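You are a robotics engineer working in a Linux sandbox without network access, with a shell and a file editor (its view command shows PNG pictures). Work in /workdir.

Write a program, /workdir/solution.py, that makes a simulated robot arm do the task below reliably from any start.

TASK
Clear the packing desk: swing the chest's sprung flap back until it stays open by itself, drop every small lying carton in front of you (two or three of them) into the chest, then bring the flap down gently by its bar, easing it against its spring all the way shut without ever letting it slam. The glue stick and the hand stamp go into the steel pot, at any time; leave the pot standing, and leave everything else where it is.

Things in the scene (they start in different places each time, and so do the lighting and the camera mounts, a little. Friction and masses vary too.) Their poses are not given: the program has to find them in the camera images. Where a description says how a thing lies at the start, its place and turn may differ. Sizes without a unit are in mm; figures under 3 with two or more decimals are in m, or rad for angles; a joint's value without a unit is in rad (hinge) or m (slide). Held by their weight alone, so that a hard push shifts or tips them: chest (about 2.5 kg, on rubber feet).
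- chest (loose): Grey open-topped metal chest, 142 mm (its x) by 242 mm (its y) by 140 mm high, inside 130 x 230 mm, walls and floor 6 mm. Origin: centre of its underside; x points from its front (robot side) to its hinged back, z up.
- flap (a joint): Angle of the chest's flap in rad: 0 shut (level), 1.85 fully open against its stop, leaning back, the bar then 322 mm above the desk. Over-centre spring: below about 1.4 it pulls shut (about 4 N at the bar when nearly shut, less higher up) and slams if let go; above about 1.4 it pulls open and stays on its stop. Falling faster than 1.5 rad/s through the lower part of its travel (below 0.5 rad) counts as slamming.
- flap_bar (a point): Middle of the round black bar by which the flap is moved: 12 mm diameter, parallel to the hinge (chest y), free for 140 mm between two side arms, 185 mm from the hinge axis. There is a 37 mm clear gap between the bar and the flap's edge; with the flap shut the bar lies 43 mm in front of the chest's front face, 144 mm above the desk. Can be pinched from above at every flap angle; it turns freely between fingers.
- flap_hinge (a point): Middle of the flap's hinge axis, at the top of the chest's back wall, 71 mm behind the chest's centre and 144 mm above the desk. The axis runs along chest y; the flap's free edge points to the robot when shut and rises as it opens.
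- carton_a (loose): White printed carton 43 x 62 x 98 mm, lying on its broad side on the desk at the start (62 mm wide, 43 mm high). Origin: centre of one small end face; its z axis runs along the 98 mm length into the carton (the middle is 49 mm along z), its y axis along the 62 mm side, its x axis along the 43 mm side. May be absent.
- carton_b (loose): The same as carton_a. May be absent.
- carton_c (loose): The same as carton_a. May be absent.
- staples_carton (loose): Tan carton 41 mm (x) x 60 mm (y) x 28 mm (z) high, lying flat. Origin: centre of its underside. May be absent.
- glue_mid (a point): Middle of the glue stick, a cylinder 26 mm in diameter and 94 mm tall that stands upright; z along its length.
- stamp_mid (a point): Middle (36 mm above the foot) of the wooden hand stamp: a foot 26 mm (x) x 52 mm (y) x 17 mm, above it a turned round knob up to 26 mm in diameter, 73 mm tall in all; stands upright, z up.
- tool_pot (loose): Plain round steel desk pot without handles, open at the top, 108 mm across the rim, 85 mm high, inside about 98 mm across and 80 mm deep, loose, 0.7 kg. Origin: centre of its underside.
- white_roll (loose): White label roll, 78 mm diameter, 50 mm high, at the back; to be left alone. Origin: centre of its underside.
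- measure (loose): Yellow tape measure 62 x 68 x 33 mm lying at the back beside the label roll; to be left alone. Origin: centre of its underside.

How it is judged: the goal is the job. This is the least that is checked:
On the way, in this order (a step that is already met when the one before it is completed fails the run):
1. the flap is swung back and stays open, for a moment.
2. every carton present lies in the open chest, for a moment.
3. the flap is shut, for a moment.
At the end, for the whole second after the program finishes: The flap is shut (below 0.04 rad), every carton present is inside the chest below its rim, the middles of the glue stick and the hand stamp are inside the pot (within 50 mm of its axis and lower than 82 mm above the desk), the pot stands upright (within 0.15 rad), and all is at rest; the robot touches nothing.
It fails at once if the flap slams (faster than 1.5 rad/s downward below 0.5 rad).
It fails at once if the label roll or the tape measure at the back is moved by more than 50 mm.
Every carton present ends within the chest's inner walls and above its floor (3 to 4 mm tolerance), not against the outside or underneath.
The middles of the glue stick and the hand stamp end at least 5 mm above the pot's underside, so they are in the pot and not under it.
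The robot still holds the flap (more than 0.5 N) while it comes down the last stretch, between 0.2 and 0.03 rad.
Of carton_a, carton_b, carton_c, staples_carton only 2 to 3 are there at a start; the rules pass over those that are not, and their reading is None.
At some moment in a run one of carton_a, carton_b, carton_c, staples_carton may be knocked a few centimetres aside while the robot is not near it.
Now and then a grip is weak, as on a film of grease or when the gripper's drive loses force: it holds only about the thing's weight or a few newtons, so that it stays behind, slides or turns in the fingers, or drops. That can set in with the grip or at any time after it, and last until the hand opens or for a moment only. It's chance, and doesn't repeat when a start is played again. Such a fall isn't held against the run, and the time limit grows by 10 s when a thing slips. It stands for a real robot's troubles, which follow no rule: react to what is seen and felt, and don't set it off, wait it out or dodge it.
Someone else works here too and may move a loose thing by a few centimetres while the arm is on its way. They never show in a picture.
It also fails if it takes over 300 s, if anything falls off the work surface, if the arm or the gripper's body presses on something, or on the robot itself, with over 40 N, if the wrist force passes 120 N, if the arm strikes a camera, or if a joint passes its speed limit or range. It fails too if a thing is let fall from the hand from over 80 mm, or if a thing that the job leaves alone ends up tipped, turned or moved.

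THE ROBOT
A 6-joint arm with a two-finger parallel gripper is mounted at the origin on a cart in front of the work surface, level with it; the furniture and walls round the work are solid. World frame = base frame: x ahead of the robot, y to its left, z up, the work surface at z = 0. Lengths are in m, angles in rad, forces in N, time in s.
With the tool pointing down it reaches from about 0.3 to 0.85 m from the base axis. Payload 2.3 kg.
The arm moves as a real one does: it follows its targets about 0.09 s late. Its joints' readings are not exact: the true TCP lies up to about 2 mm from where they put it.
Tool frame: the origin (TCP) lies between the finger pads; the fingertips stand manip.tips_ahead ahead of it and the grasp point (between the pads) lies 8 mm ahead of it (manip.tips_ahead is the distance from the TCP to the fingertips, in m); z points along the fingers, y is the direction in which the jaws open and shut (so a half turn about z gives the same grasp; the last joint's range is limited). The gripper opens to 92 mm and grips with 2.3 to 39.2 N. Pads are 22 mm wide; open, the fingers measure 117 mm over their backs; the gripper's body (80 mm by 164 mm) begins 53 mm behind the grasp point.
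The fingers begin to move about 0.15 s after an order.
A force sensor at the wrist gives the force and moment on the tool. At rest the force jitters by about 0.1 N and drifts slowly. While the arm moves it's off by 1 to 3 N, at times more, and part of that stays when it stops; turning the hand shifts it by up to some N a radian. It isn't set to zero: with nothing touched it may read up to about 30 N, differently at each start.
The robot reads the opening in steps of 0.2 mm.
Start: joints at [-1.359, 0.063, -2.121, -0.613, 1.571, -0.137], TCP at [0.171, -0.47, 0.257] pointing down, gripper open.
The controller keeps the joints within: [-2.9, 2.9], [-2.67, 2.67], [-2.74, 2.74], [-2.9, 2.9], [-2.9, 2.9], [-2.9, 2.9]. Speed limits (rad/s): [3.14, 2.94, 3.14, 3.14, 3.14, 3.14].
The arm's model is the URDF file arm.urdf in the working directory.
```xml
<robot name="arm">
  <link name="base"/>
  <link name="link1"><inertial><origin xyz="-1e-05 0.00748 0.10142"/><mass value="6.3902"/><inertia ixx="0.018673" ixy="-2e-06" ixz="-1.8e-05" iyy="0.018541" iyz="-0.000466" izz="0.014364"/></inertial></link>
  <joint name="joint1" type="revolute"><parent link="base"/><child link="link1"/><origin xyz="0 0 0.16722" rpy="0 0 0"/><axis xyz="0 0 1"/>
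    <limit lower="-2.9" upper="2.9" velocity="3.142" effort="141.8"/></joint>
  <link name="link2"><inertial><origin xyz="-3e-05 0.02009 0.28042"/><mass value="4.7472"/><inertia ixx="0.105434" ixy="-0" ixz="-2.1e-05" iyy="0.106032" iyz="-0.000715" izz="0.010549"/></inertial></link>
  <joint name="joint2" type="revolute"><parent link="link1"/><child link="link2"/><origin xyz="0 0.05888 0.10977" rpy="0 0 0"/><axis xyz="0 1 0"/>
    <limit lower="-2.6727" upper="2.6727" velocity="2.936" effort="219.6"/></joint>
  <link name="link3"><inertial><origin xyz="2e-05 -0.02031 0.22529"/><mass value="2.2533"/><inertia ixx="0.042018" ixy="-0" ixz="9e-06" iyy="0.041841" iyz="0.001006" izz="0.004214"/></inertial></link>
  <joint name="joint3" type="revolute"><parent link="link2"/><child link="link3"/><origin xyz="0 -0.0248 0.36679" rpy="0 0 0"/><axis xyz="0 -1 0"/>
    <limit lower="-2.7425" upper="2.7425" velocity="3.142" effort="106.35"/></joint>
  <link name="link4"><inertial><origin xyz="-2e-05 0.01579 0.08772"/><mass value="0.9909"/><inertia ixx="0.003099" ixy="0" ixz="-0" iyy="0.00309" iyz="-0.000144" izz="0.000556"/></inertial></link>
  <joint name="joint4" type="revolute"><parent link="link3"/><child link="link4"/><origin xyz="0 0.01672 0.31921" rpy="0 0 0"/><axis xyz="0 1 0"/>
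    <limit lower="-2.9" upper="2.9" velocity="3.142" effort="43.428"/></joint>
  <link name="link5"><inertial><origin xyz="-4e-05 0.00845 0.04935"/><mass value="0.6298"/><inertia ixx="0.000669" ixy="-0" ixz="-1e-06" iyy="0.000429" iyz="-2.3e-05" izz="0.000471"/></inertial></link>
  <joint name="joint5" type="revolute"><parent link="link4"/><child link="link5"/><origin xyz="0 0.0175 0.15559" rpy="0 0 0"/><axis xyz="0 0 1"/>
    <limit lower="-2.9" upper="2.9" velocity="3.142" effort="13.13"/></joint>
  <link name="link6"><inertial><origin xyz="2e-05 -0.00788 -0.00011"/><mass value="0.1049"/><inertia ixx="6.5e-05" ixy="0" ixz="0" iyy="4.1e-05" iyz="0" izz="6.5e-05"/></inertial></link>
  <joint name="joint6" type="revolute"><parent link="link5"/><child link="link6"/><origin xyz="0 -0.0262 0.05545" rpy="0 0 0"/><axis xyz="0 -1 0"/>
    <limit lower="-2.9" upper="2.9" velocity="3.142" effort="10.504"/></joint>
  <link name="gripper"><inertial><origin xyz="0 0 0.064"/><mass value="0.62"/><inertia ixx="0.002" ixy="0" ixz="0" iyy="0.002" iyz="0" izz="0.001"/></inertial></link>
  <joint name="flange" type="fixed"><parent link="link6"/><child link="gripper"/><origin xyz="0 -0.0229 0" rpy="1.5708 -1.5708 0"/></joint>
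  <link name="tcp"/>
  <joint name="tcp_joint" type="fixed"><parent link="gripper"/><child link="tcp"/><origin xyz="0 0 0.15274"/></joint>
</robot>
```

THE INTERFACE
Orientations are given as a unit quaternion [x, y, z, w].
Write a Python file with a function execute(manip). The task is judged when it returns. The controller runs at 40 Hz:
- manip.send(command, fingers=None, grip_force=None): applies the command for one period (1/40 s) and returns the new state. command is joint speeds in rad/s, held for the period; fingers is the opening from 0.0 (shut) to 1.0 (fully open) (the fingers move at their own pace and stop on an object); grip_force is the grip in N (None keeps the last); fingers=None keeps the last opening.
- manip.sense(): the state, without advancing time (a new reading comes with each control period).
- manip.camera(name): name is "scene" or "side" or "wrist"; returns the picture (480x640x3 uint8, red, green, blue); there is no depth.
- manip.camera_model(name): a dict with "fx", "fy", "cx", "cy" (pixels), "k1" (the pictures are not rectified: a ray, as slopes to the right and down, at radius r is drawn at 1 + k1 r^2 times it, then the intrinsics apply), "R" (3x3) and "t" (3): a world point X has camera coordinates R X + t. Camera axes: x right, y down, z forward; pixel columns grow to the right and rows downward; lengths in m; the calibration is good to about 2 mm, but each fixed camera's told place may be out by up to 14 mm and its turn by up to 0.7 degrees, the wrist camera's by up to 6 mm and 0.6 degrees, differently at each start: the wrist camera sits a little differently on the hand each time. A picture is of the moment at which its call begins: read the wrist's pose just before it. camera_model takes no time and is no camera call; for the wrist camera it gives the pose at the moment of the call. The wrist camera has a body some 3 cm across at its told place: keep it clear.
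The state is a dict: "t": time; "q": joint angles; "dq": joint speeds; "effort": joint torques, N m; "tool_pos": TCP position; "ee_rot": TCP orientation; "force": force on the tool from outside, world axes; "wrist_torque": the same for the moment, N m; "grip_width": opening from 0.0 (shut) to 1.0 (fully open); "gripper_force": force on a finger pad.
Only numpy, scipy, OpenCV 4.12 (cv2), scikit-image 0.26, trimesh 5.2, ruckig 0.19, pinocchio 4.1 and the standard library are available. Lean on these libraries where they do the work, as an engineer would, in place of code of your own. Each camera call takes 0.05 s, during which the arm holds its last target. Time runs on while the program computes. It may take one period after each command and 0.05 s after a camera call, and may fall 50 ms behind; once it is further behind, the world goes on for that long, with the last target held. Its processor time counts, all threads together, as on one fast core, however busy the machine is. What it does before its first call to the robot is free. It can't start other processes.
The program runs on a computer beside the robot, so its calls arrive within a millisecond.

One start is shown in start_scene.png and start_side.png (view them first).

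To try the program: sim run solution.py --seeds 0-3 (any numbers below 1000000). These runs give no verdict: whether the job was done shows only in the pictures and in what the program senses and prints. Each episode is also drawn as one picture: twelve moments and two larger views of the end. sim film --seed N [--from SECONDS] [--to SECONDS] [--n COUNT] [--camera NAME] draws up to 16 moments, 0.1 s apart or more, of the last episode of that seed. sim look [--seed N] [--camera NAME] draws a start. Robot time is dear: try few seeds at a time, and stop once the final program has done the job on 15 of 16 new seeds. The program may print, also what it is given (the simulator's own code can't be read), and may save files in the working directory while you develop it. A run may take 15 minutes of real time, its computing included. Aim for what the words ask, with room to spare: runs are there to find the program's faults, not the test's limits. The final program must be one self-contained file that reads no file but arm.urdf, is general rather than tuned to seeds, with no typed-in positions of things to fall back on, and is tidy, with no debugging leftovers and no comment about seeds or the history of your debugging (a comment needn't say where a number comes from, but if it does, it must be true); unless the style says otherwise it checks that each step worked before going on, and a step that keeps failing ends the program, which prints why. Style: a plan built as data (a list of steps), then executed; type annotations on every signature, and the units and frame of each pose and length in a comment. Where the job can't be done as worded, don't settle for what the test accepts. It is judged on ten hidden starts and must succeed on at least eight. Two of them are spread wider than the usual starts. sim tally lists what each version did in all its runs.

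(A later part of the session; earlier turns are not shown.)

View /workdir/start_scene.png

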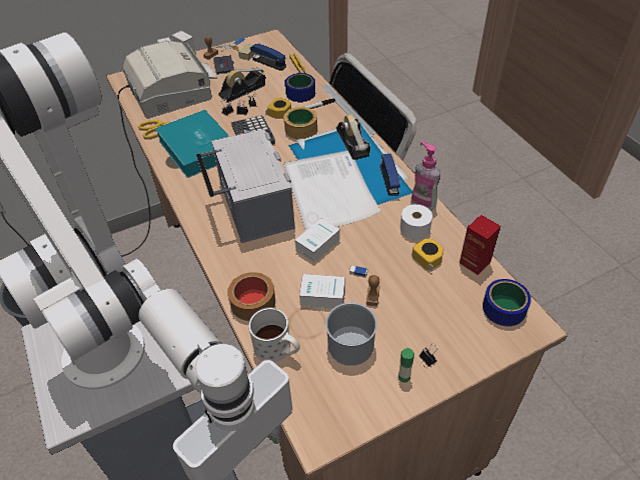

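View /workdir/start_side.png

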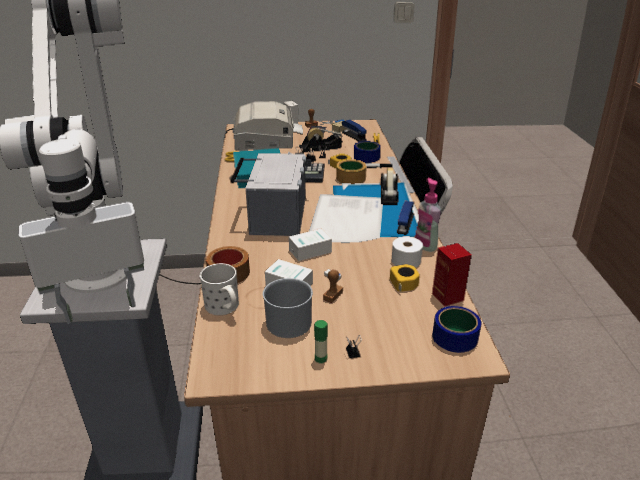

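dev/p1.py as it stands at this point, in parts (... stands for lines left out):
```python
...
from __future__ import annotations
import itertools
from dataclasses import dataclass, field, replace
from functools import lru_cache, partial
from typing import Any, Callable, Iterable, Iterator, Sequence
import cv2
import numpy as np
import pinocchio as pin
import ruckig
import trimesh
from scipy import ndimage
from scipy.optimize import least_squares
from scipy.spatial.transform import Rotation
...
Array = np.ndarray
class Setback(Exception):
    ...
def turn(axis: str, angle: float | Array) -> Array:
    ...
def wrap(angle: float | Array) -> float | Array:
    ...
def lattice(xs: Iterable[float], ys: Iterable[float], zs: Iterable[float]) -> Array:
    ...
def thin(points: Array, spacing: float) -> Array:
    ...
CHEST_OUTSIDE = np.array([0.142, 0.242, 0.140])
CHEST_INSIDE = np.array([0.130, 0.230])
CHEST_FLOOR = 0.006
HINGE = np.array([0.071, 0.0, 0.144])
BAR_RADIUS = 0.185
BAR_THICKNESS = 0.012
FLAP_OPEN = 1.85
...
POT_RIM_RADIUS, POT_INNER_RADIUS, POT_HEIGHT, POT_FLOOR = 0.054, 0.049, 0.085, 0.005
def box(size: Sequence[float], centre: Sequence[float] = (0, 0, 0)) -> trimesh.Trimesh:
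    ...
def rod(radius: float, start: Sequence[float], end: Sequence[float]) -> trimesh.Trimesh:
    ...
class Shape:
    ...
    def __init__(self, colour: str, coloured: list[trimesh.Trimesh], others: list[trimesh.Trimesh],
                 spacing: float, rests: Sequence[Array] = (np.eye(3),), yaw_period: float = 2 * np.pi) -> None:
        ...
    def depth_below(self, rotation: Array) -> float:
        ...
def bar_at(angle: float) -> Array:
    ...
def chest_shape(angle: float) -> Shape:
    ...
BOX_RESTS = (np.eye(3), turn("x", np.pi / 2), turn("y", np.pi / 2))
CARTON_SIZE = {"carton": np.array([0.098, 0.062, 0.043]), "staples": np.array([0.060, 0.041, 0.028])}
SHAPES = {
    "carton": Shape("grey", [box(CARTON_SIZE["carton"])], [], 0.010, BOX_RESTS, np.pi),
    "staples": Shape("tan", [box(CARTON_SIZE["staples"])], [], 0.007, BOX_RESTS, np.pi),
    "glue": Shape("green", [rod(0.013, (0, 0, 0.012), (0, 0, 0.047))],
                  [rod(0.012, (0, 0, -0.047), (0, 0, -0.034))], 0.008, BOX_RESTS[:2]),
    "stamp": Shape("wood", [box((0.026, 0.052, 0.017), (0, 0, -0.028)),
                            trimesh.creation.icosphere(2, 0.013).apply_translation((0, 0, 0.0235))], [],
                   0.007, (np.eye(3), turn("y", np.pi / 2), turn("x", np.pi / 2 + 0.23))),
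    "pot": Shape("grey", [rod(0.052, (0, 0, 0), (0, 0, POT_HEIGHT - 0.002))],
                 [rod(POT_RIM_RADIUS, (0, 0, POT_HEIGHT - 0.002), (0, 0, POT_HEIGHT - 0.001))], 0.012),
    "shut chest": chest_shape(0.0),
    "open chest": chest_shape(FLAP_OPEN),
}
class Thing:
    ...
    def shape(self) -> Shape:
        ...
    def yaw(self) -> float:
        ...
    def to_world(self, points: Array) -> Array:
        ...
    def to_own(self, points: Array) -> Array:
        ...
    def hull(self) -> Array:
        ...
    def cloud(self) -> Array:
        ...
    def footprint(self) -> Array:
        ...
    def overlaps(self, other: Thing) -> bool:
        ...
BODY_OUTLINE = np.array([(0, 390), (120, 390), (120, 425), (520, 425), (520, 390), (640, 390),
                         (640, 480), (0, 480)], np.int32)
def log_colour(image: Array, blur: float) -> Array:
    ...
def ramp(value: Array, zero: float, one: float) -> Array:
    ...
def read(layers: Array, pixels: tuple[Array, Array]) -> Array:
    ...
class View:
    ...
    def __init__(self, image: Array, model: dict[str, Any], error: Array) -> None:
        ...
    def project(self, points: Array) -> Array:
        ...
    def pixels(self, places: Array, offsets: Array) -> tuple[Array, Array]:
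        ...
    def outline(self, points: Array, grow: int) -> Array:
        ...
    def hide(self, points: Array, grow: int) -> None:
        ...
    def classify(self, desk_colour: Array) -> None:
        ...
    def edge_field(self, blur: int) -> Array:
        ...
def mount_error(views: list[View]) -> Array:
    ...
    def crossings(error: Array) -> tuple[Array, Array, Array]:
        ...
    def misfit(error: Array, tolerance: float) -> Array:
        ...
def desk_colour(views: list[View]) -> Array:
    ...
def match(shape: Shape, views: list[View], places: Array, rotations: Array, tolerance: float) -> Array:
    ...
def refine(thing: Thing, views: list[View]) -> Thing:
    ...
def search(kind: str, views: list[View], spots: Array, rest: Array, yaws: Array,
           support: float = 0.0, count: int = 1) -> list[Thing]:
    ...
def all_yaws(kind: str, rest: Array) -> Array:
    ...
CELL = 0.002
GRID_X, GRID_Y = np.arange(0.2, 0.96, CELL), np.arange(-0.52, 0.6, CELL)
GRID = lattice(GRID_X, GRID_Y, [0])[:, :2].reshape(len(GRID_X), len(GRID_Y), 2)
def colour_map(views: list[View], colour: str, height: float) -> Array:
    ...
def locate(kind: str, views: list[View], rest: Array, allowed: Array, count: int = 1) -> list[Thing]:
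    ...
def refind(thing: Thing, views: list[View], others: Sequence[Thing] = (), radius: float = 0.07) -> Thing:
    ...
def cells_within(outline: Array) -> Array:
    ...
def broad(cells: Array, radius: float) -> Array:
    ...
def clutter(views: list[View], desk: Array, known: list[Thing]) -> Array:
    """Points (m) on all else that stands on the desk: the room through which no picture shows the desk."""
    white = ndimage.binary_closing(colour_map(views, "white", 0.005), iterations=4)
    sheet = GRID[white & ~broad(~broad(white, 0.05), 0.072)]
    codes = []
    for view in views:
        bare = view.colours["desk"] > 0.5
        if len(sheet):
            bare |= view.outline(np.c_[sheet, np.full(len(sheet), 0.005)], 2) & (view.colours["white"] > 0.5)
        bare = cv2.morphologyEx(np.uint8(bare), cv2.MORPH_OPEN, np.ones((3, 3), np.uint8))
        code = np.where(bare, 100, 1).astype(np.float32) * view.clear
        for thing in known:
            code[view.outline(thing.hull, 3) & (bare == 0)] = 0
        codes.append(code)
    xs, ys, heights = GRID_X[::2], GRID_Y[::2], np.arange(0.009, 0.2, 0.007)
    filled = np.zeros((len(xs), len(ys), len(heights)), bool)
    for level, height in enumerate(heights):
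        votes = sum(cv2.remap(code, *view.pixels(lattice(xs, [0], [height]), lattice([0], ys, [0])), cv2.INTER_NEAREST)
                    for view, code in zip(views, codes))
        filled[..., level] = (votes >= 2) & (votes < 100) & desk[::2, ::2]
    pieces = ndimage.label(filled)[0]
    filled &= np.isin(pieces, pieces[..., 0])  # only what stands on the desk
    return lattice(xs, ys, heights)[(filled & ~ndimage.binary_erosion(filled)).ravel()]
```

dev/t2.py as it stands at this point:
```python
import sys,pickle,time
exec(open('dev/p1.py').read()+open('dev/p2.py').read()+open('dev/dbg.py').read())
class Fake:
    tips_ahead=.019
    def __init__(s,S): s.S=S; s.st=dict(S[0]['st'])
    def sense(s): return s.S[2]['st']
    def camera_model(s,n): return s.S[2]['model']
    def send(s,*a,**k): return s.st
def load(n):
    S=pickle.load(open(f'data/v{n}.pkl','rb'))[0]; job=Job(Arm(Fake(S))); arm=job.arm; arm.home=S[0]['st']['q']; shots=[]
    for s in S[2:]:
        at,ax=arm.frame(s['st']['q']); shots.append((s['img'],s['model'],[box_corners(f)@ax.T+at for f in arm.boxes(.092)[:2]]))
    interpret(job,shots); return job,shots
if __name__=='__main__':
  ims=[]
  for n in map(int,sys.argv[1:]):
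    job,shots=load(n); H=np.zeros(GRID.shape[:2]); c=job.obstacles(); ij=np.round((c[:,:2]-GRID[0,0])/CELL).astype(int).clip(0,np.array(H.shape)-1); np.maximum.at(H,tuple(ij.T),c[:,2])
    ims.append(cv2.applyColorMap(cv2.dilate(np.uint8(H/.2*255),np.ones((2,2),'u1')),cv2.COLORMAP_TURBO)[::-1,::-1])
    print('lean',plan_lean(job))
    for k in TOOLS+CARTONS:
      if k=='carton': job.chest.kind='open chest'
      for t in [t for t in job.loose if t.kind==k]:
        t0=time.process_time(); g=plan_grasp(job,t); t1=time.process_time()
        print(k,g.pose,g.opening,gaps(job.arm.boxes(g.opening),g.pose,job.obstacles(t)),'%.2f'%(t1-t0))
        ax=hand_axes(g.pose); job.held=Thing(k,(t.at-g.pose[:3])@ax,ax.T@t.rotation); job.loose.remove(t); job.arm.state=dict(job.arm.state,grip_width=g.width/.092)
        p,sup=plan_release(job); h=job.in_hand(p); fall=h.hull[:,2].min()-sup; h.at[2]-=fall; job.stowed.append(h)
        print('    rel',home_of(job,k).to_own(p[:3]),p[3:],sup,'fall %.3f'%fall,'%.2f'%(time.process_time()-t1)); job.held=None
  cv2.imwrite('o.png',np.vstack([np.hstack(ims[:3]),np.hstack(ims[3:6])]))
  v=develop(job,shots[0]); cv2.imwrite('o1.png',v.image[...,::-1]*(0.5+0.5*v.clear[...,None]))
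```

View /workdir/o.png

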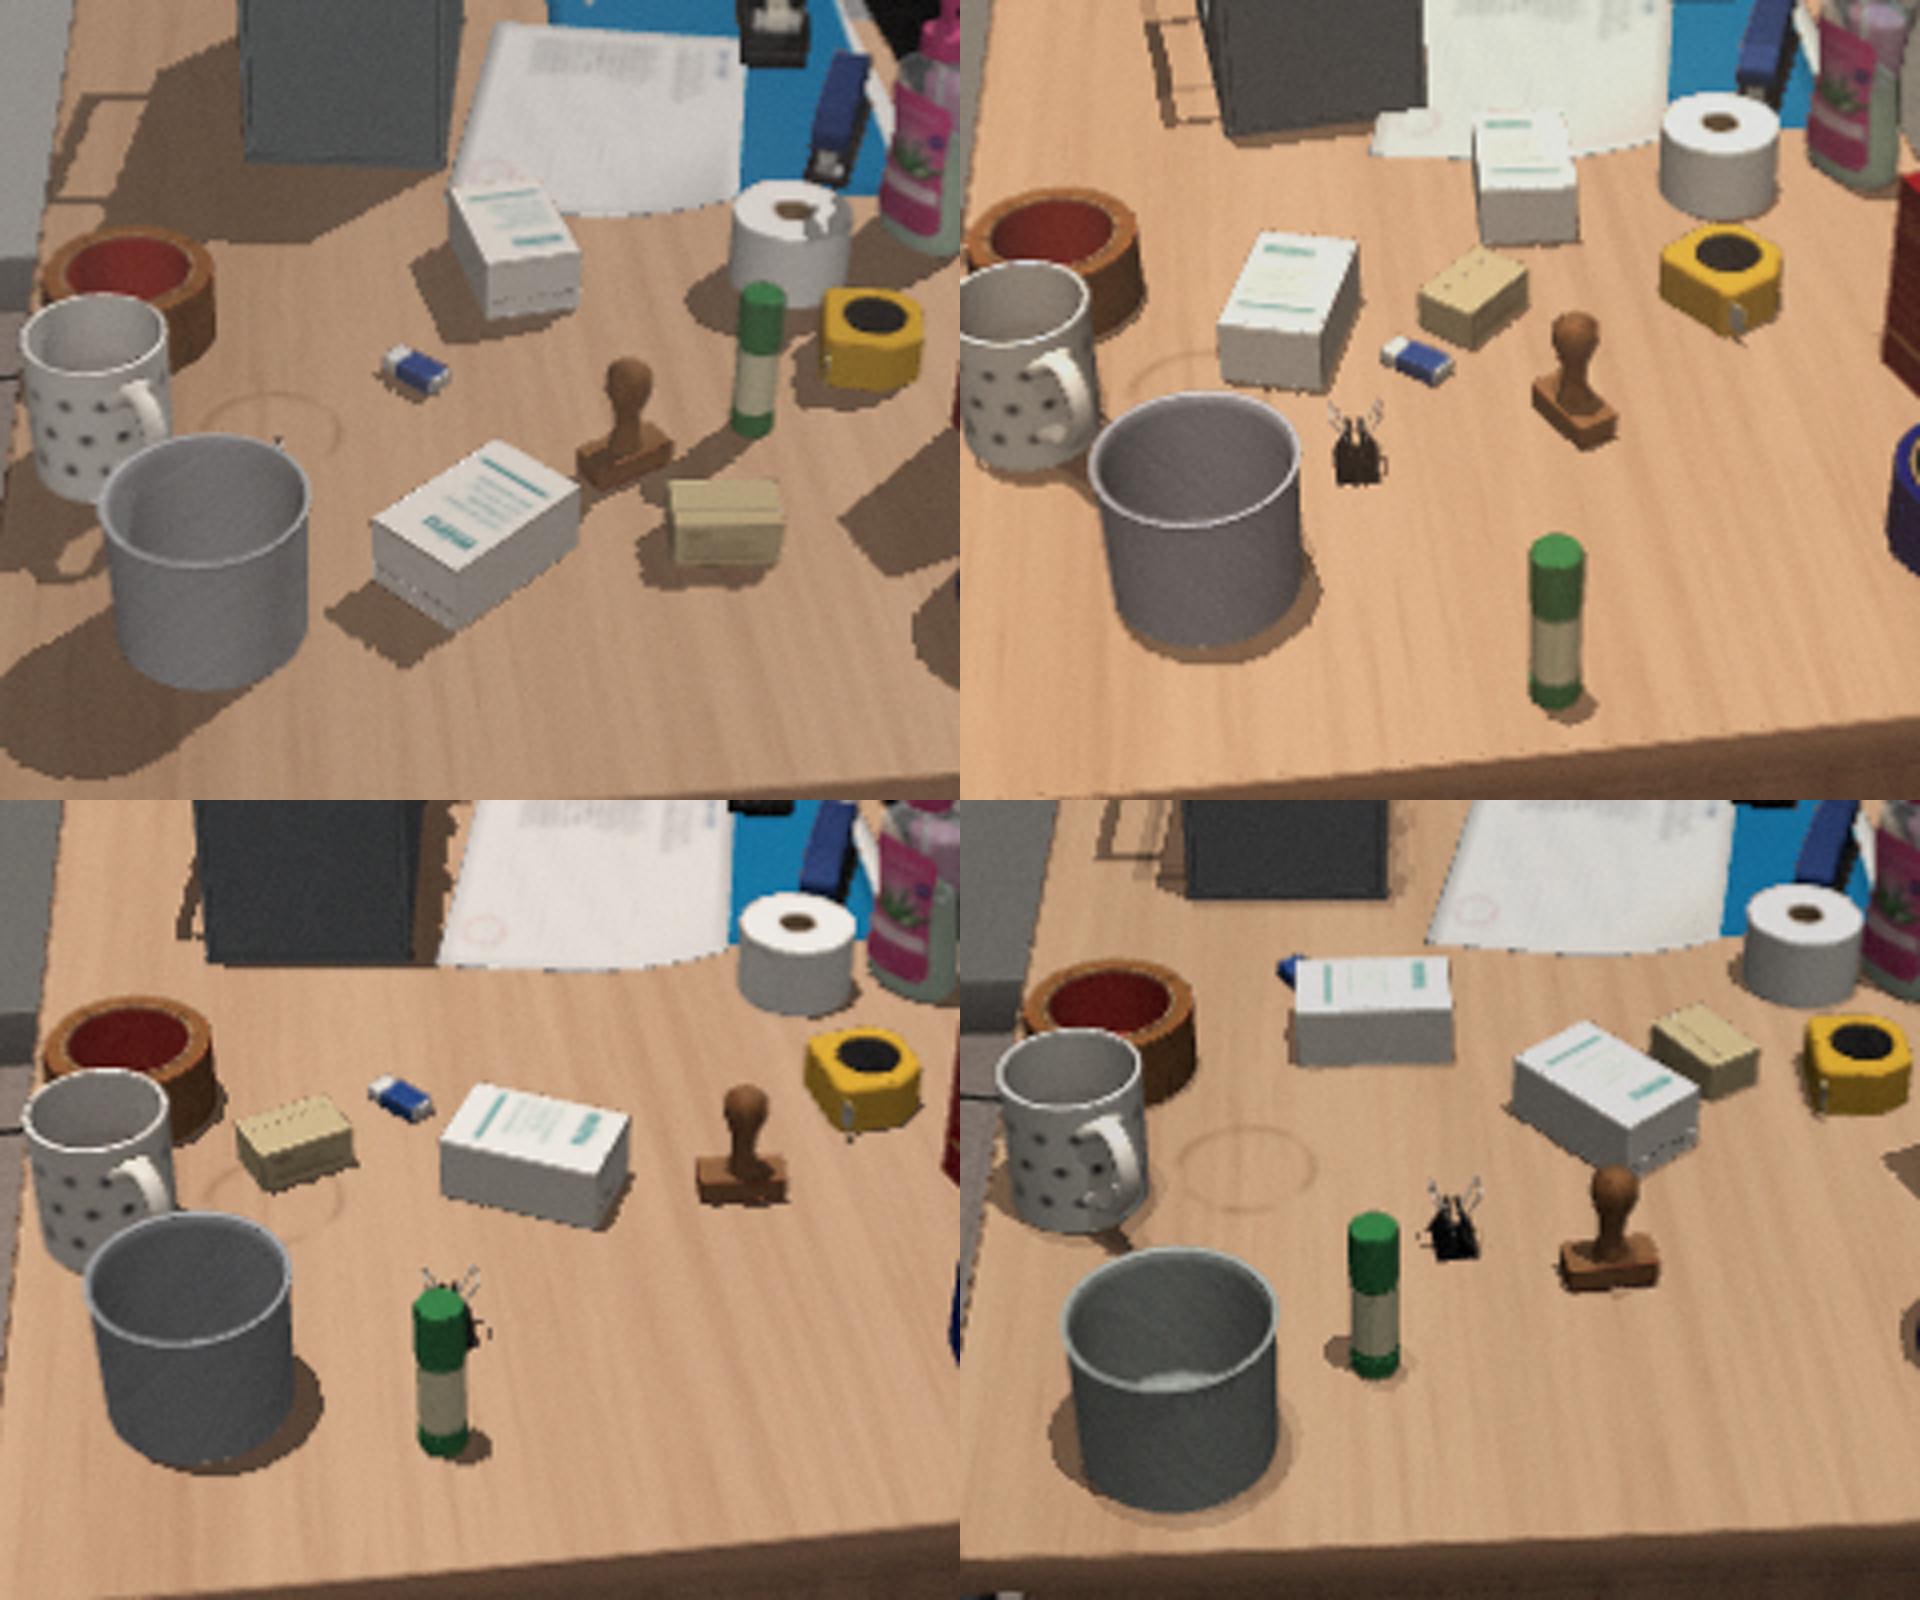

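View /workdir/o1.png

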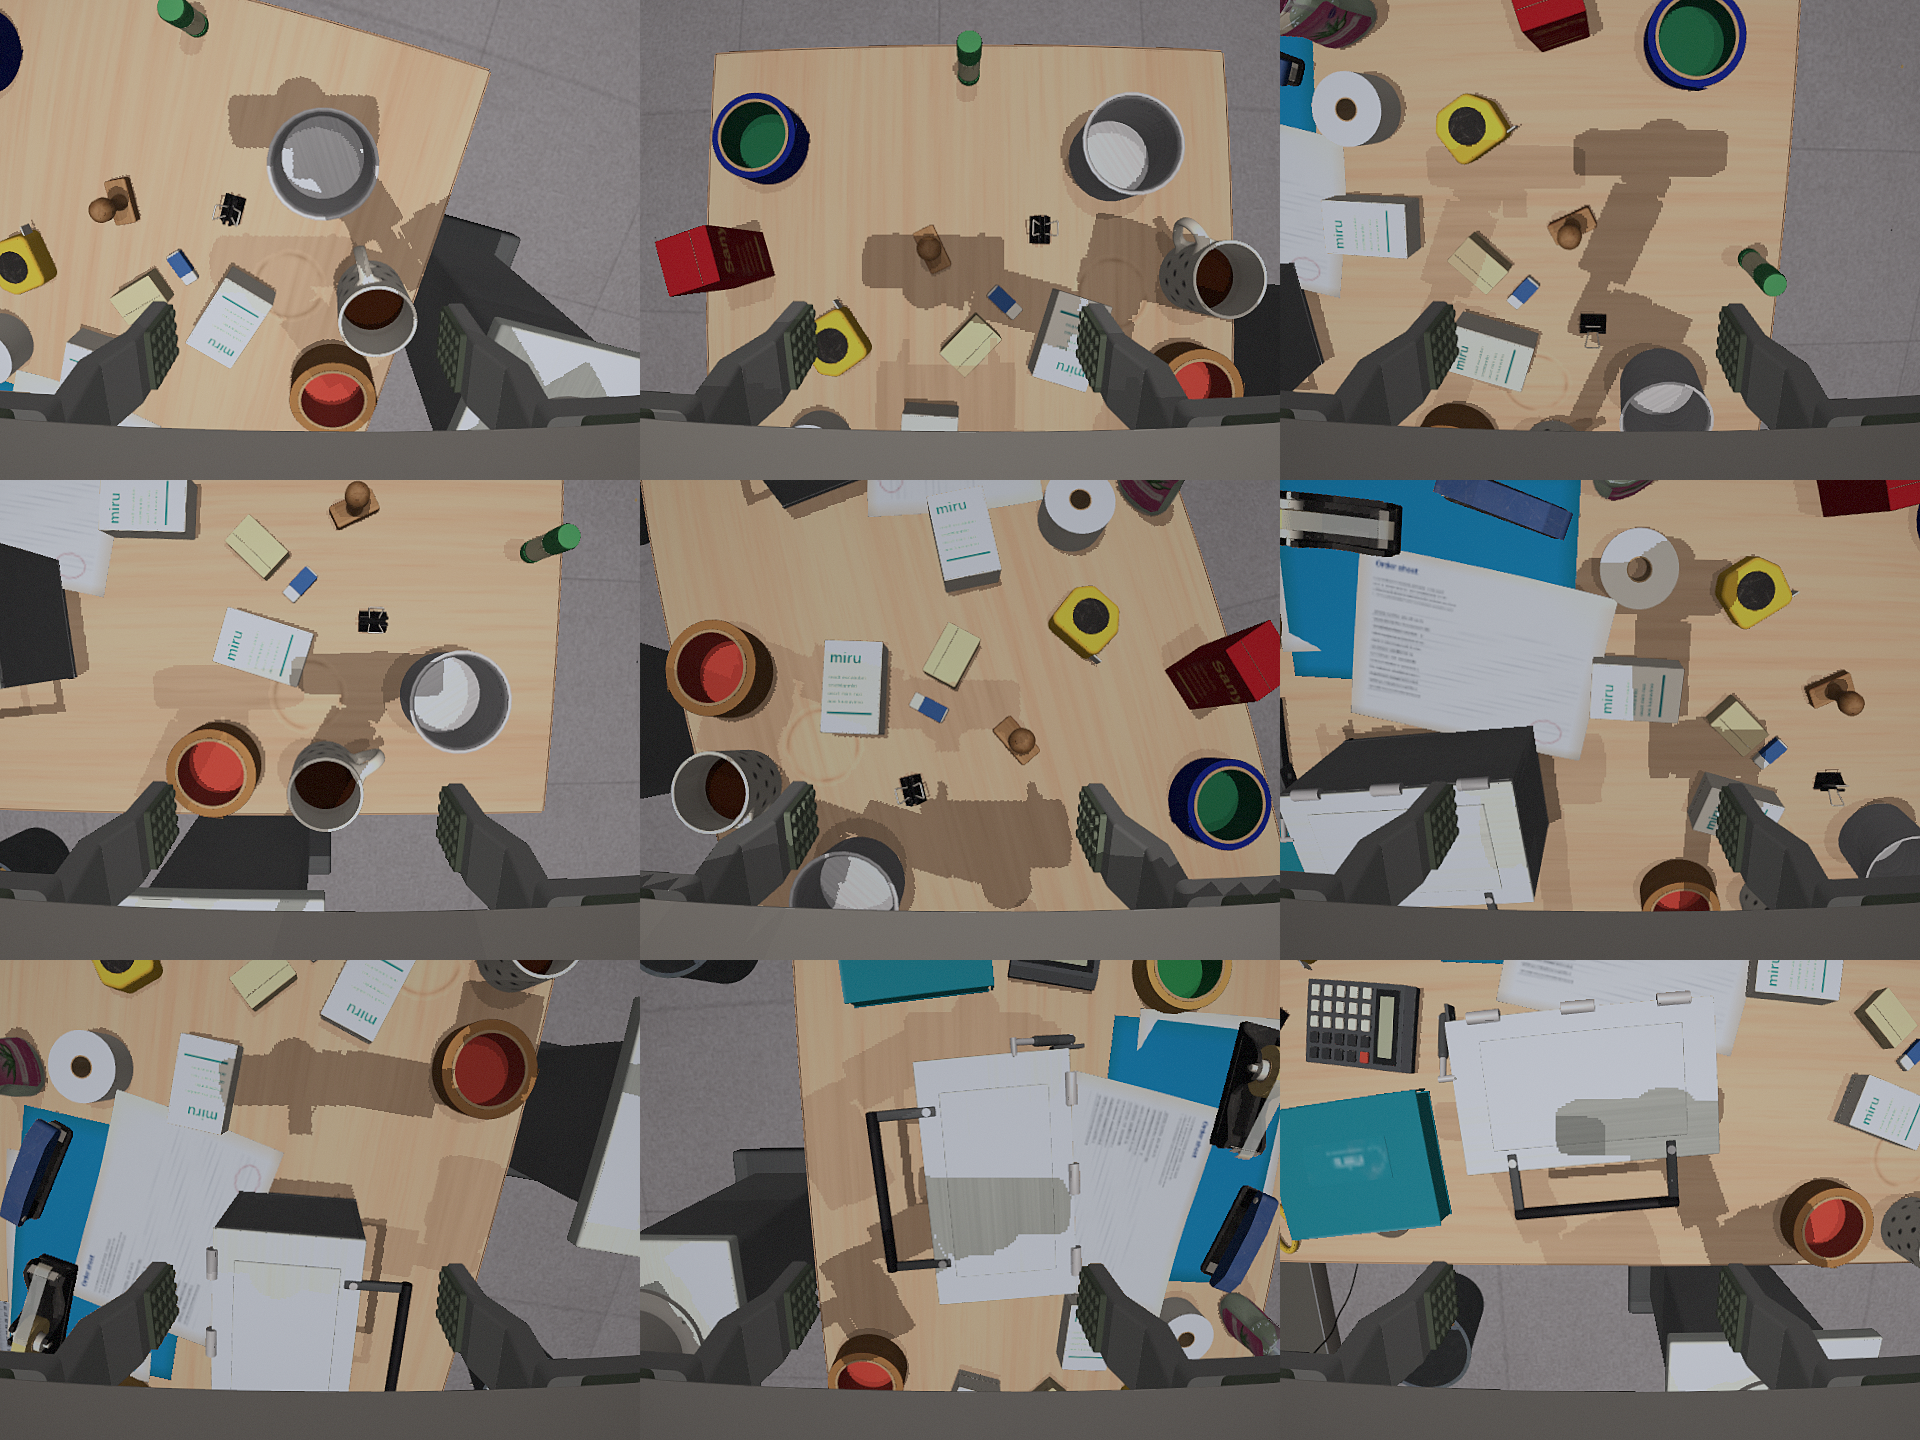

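```bash
cd /workdir; python3 - <<'E'
s=open('dev/p1.py').read()
s=s.replace('''        for thing in known:
            code[''','''        code[~view.outline(rim, 0) & (view.colours["grey"] > 0.2)] = 0  # the floor beyond the desk
        for thing in known:
            code[''')
s=s.replace('''    codes = []
''','''    rim = cv2.convexHull(np.float32(GRID[desk]))[:, 0] @ np.eye(2, 3)
    codes = []
''').replace("outline(rim,","outline(border,").replace("    rim = cv2","    border = cv2")
open('dev/p1.py','w').write(s)
s=open('dev/t2.py').read()
s=s.replace("g=plan_grasp(job,t); t1","\n        try: g=plan_grasp(job,t)\n        except Setback as e: print(e); continue\n        t1")
open('dev/t2.py','w').write(s)
E
OMP_NUM_THREADS=1 python3 dev/t2.py 8 9 11 12 16 18
```

```text
   survey 8.1s [('shut chest', [0.502, 0.272, 0.0], 0.09, 0.65), ('pot', [0.419, -0.298, 0.0], 0.03, 0.85), ('carton', [0.476, -0.091, 0.022], 1.27, 0.88), ('carton', [0.634, 0.039, 0.022], 1.51, 0.8), ('glue', [0.589, -0.399, 0.047], -0.16, 0.76), ('stamp', [0.631, -0.191, 0.037], -2.7, 0.73), ('staples', [0.587, -0.083, 0.014], 0.81, 0.68)]
lean 0.7000000000000001
stamp [ 0.6305 -0.1908  0.061  -0.3446  0.      0.    ] 0.048 [0.088  0.064  0.0569 0.0723] 0.00
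    rel [ 0.008  -0.0002  0.068 ] [-0.6182  0.      0.    ] 0.005 fall 0.002 0.03
glue [ 0.5892 -0.3993  0.082  -0.5523  0.      0.    ] 0.048 [0.1344 0.1355 0.1159 0.1637] 0.00
    rel [-0.0246 -0.0133  0.101 ] [-0.6182  0.      0.    ] 0.005 fall 0.014 0.03
carton [ 0.476  -0.091   0.031   1.2709  0.      0.    ] 0.08399999999999999 [0.0086 0.0476 0.018  0.0953] 0.00
    rel [-0.0039  0.02    0.0647] [0.09 0.   0.1 ] 0.006 fall 0.023 0.01
carton [0.6342 0.0388 0.031  1.513  0.     0.    ] 0.08399999999999999 [0.0348 0.0542 0.0186 0.0386] 0.00
    rel [-0.0039 -0.05    0.0977] [0.09 0.   0.1 ] 0.006 fall 0.056 0.01
staples [ 0.587  -0.0835  0.016   0.8111  0.      0.    ] 0.063 [0.0446 0.0454 0.0435 0.0875] 0.00
    rel [-0.0032  0.02    0.0783] [0.09 0.   0.1 ] 0.057345894584420645 fall 0.002 0.02
   survey 7.8s [('shut chest', [0.513, 0.158, 0.0], 0.09, 0.68), ('pot', [0.459, -0.305, 0.0], 0.02, 0.86), ('carton', [0.687, -0.122, 0.022], 2.26, 0.88), ('carton', [0.481, -0.112, 0.022], 0.34, 0.85), ('staples', [0.571, -0.023, 0.014], 2.65, 0.76), ('glue', [0.636, -0.194, 0.047], 0.16, 0.74), ('stamp', [0.593, -0.338, 0.037], -1.44, 0.68)]
lean 0.20000000000000018
stamp [ 0.593  -0.3377  0.061  -0.6588  0.      0.    ] 0.048 [0.0634 0.0866 0.0438 0.1272] 0.00
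    rel [ 0.008  -0.0002  0.068 ] [-0.5875  0.      0.    ] 0.005 fall 0.002 0.02
glue [ 0.6358 -0.1937  0.082  -0.2331  0.      0.    ] 0.048 [0.0722 0.0335 0.0884 0.0642] 0.00
    rel [ 0.022  -0.0004  0.162 ] [-0.5875  0.      0.    ] 0.07799999999999999 fall 0.002 0.08
carton [ 0.6792 -0.1125  0.031  -0.8827  0.      0.    ] 0.08399999999999999 [0.0522 0.0295 0.0053 0.0496] 0.06
    rel [-0.0159  0.05    0.0965] [0.0853 0.     0.1   ] 0.006 fall 0.056 0.02
carton [ 0.4918 -0.108   0.031   0.3413  0.      0.    ] 0.08399999999999999 [0.065  0.0575 0.0413 0.1062] 0.01
    rel [ 0.008  -0.05    0.1049] [0.0853 0.     0.1   ] 0.006 fall 0.062 0.01
staples [ 0.5818 -0.0284  0.019  -0.4922  0.     -0.5   ] 0.063 [0.0173 0.0254 0.0137 0.0498] 0.10
    rel [0.0041 0.05   0.0987] [0.0853 0.     0.1   ] 0.057345894584420645 fall 0.002 0.01
   survey 8.4s [('shut chest', [0.49, 0.289, 0.0], -0.14, 0.67), ('pot', [0.384, -0.302, 0.0], -0.09, 0.87), ('carton', [0.529, -0.261, 0.022], 0.73, 0.91), ('carton', [0.577, 0.022, 0.022], 1.74, 0.85), ('staples', [0.664, -0.255, 0.014], -0.05, 0.77), ('glue', [0.701, -0.152, 0.047], 0.11, 0.77), ('stamp', [0.62, -0.186, 0.037], -1.11, 0.71)]
lean 0.8
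stamp [ 0.62   -0.1863  0.061  -0.3221  0.      0.    ] 0.048 [0.0288 0.0461 0.0238 0.0836] 0.00
    rel [0.008  0.0007 0.068 ] [-0.6675  0.      0.    ] 0.005 fall 0.002 0.03
glue [ 0.701  -0.1517  0.082  -0.2799  0.      0.    ] 0.048 [0.0637 0.0377 0.0211 0.0142] 0.01
    rel [0.0219 0.002  0.162 ] [-0.6675  0.      0.    ] 0.07799999999999999 fall 0.002 0.09
carton [ 0.5285 -0.2613  0.031   0.7296  0.     -0.5   ] 0.08399999999999999 [0.0571 0.0601 0.0316 0.0829] 0.08
    rel [-0.0084  0.02    0.0613] [-0.1353  0.      0.1   ] 0.006 fall 0.002 0.01
carton [ 0.5773  0.0223  0.031  -1.4049  0.      0.    ] 0.08399999999999999 [0.0836 0.0833 0.0604 0.1376] 0.00
    rel [-0.0039 -0.05    0.1007] [-0.1353  0.      0.1   ] 0.006 fall 0.059 0.01
staples [ 0.6642 -0.2553  0.016  -0.05    0.      0.    ] 0.063 [0.1033 0.1153 0.0695 0.0209] 0.00
    rel [-0.0032 -0.05    0.1023] [-0.1353  0.      0.1   ] 0.05734589458442062 fall 0.026 0.02
   survey 7.7s [('shut chest', [0.5, 0.208, 0.0], -0.09, 0.65), ('pot', [0.381, -0.375, 0.0], -0.02, 0.81), ('carton', [0.473, -0.021, 0.022], 0.58, 0.9), ('carton', [0.553, -0.111, 0.022], 1.35, 0.86), ('staples', [0.643, 0.012, 0.014], 2.59, 0.81), ('glue', [0.581, -0.41, 0.047], -0.21, 0.77), ('stamp', [0.634, -0.265, 0.037], -0.02, 0.69)]
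lean 0.40000000000000013
stamp [ 0.6343 -0.265   0.061  -0.4119  0.      0.    ] 0.048 [0.1003 0.0645 0.0623 0.0492] 0.00
    rel [-0.0131  0.0073  0.068 ] [-0.7783  0.      0.    ] 0.005 fall 0.002 0.02
glue [ 0.581  -0.4097  0.082  -0.5991  0.      0.    ] 0.048 [0.1263 0.1396 0.1043 0.1809] 0.00
    rel [0.022  0.0004 0.101 ] [-0.7783  0.      0.    ] 0.005 fall 0.014 0.03
carton [ 0.463  -0.0278  0.031   0.5814  0.     -0.25  ] 0.08399999999999999 [0.0251 0.044  0.01   0.0269] 0.03
    rel [-0.0175  0.05    0.0978] [-0.0947  0.      0.1   ] 0.006 fall 0.050 0.01
carton [ 0.5525 -0.1113  0.031   1.3485  0.      0.    ] 0.08399999999999999 [0.0257 0.0956 0.0402 0.1005] 0.00
    rel [-0.0039 -0.05    0.0977] [-0.0947  0.      0.1   ] 0.006 fall 0.056 0.01
staples [ 0.6432  0.0118  0.016  -0.555   0.      0.    ] 0.063 [0.1019 0.0523 0.0116 0.0573] 0.00
    rel [-0.0032 -0.05    0.0963] [-0.0947  0.      0.1   ] 0.05734589458442063 fall 0.020 0.02
   survey 8.1s [('shut chest', [0.449, 0.292, 0.0], -0.04, 0.66), ('pot', [0.388, -0.365, 0.0], 0.05, 0.82), ('carton', [0.635, -0.109, 0.022], 2.26, 0.9), ('carton', [0.499, -0.005, 0.022], -0.01, 0.87), ('staples', [0.705, -0.051, 0.014], 2.09, 0.81), ('stamp', [0.622, -0.246, 0.037], -1.44, 0.7), ('glue', [0.49, -0.311, 0.047], 0.13, 0.64)]
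lean 0.6000000000000001
stamp [ 0.6215 -0.2463  0.061  -0.2661  0.      0.    ] 0.048 [0.1019 0.0464 0.0617 0.0626] 0.00
    rel [ 0.008  -0.0004  0.068 ] [-0.7553  0.      0.    ] 0.005 fall 0.002 0.03
glue [ 0.4902 -0.3115  0.082  -0.6577  0.      0.    ] 0.048 [0.024  0.0803 0.051  0.1436] 0.00
    rel [ 0.022  -0.0012  0.162 ] [-0.7553  0.      0.    ] 0.07799999999999999 fall 0.002 0.08
carton [ 0.635  -0.109   0.031  -0.8847  0.      0.    ] 0.08399999999999999 [0.0886 0.0133 0.0488 0.0942] 0.00
    rel [-0.0039  0.02    0.0617] [-0.0447  0.      0.1   ] 0.006 fall 0.020 0.01
carton [ 0.4985 -0.0048  0.031  -0.0143  0.     -0.25  ] 0.08399999999999999 [0.0911 0.0192 0.0569 0.1144] 0.01
    rel [-0.0063 -0.05    0.0959] [-0.0447  0.      0.1   ] 0.006 fall 0.044 0.01
staples [ 0.7048 -0.0513  0.0175  0.5236  0.      0.25  ] 0.08199999999999999 [0.0249 0.0709 0.0139 0.0509] 0.03
    rel [-0.0025  0.02    0.0845] [-0.0447  0.      0.1   ] 0.056122935230496995 fall 0.008 0.02
   survey 8.0s [('shut chest', [0.466, 0.244, 0.0], -0.12, 0.64), ('pot', [0.374, -0.304, 0.0], 0.08, 0.86), ('glue', [0.501, -0.35, 0.047], -0.13, 0.76), ('stamp', [0.696, -0.164, 0.037], 1.49, 0.71), ('staples', [0.434, -0.102, 0.014], 0.39, 0.7), ('carton', [0.575, -0.141, 0.022], 2.66, 0.66)]
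lean 0.40000000000000013
stamp [ 0.6957 -0.1638  0.061  -0.0855  0.      0.    ] 0.048 [0.0679 0.0545 0.0291 0.0149] 0.00
    rel [ 0.008  -0.0006  0.068 ] [-0.6825  0.      0.    ] 0.005 fall 0.002 0.03
glue [ 0.5007 -0.3505  0.082  -0.5204  0.      0.    ] 0.048 [0.0681 0.0586 0.0642 0.18  ] 0.00
    rel [-0.0253 -0.012   0.101 ] [-0.6825  0.      0.    ] 0.005 fall 0.014 0.03
carton [ 0.575  -0.1412  0.031  -0.4801  0.      0.    ] 0.08399999999999999 [0.0693 0.0771 0.0728 0.1386] 0.00
    rel [-0.0039  0.02    0.0617] [-0.12  0.    0.1 ] 0.006 fall 0.020 0.01
staples [ 0.434  -0.1023  0.019   0.3922  0.     -0.5   ] 0.063 [0.0682 0.0266 0.0092 0.0725] 0.07
    rel [-0.0058 -0.05    0.0976] [-0.12  0.    0.1 ] 0.006 fall 0.059 0.02
[ WARN:0@50.244] global loadsave.cpp:1063 imwrite_ Unsupported depth image for selected encoder is fallbacked to CV_8U.
```

View /workdir/o.png

View /workdir/o1.png

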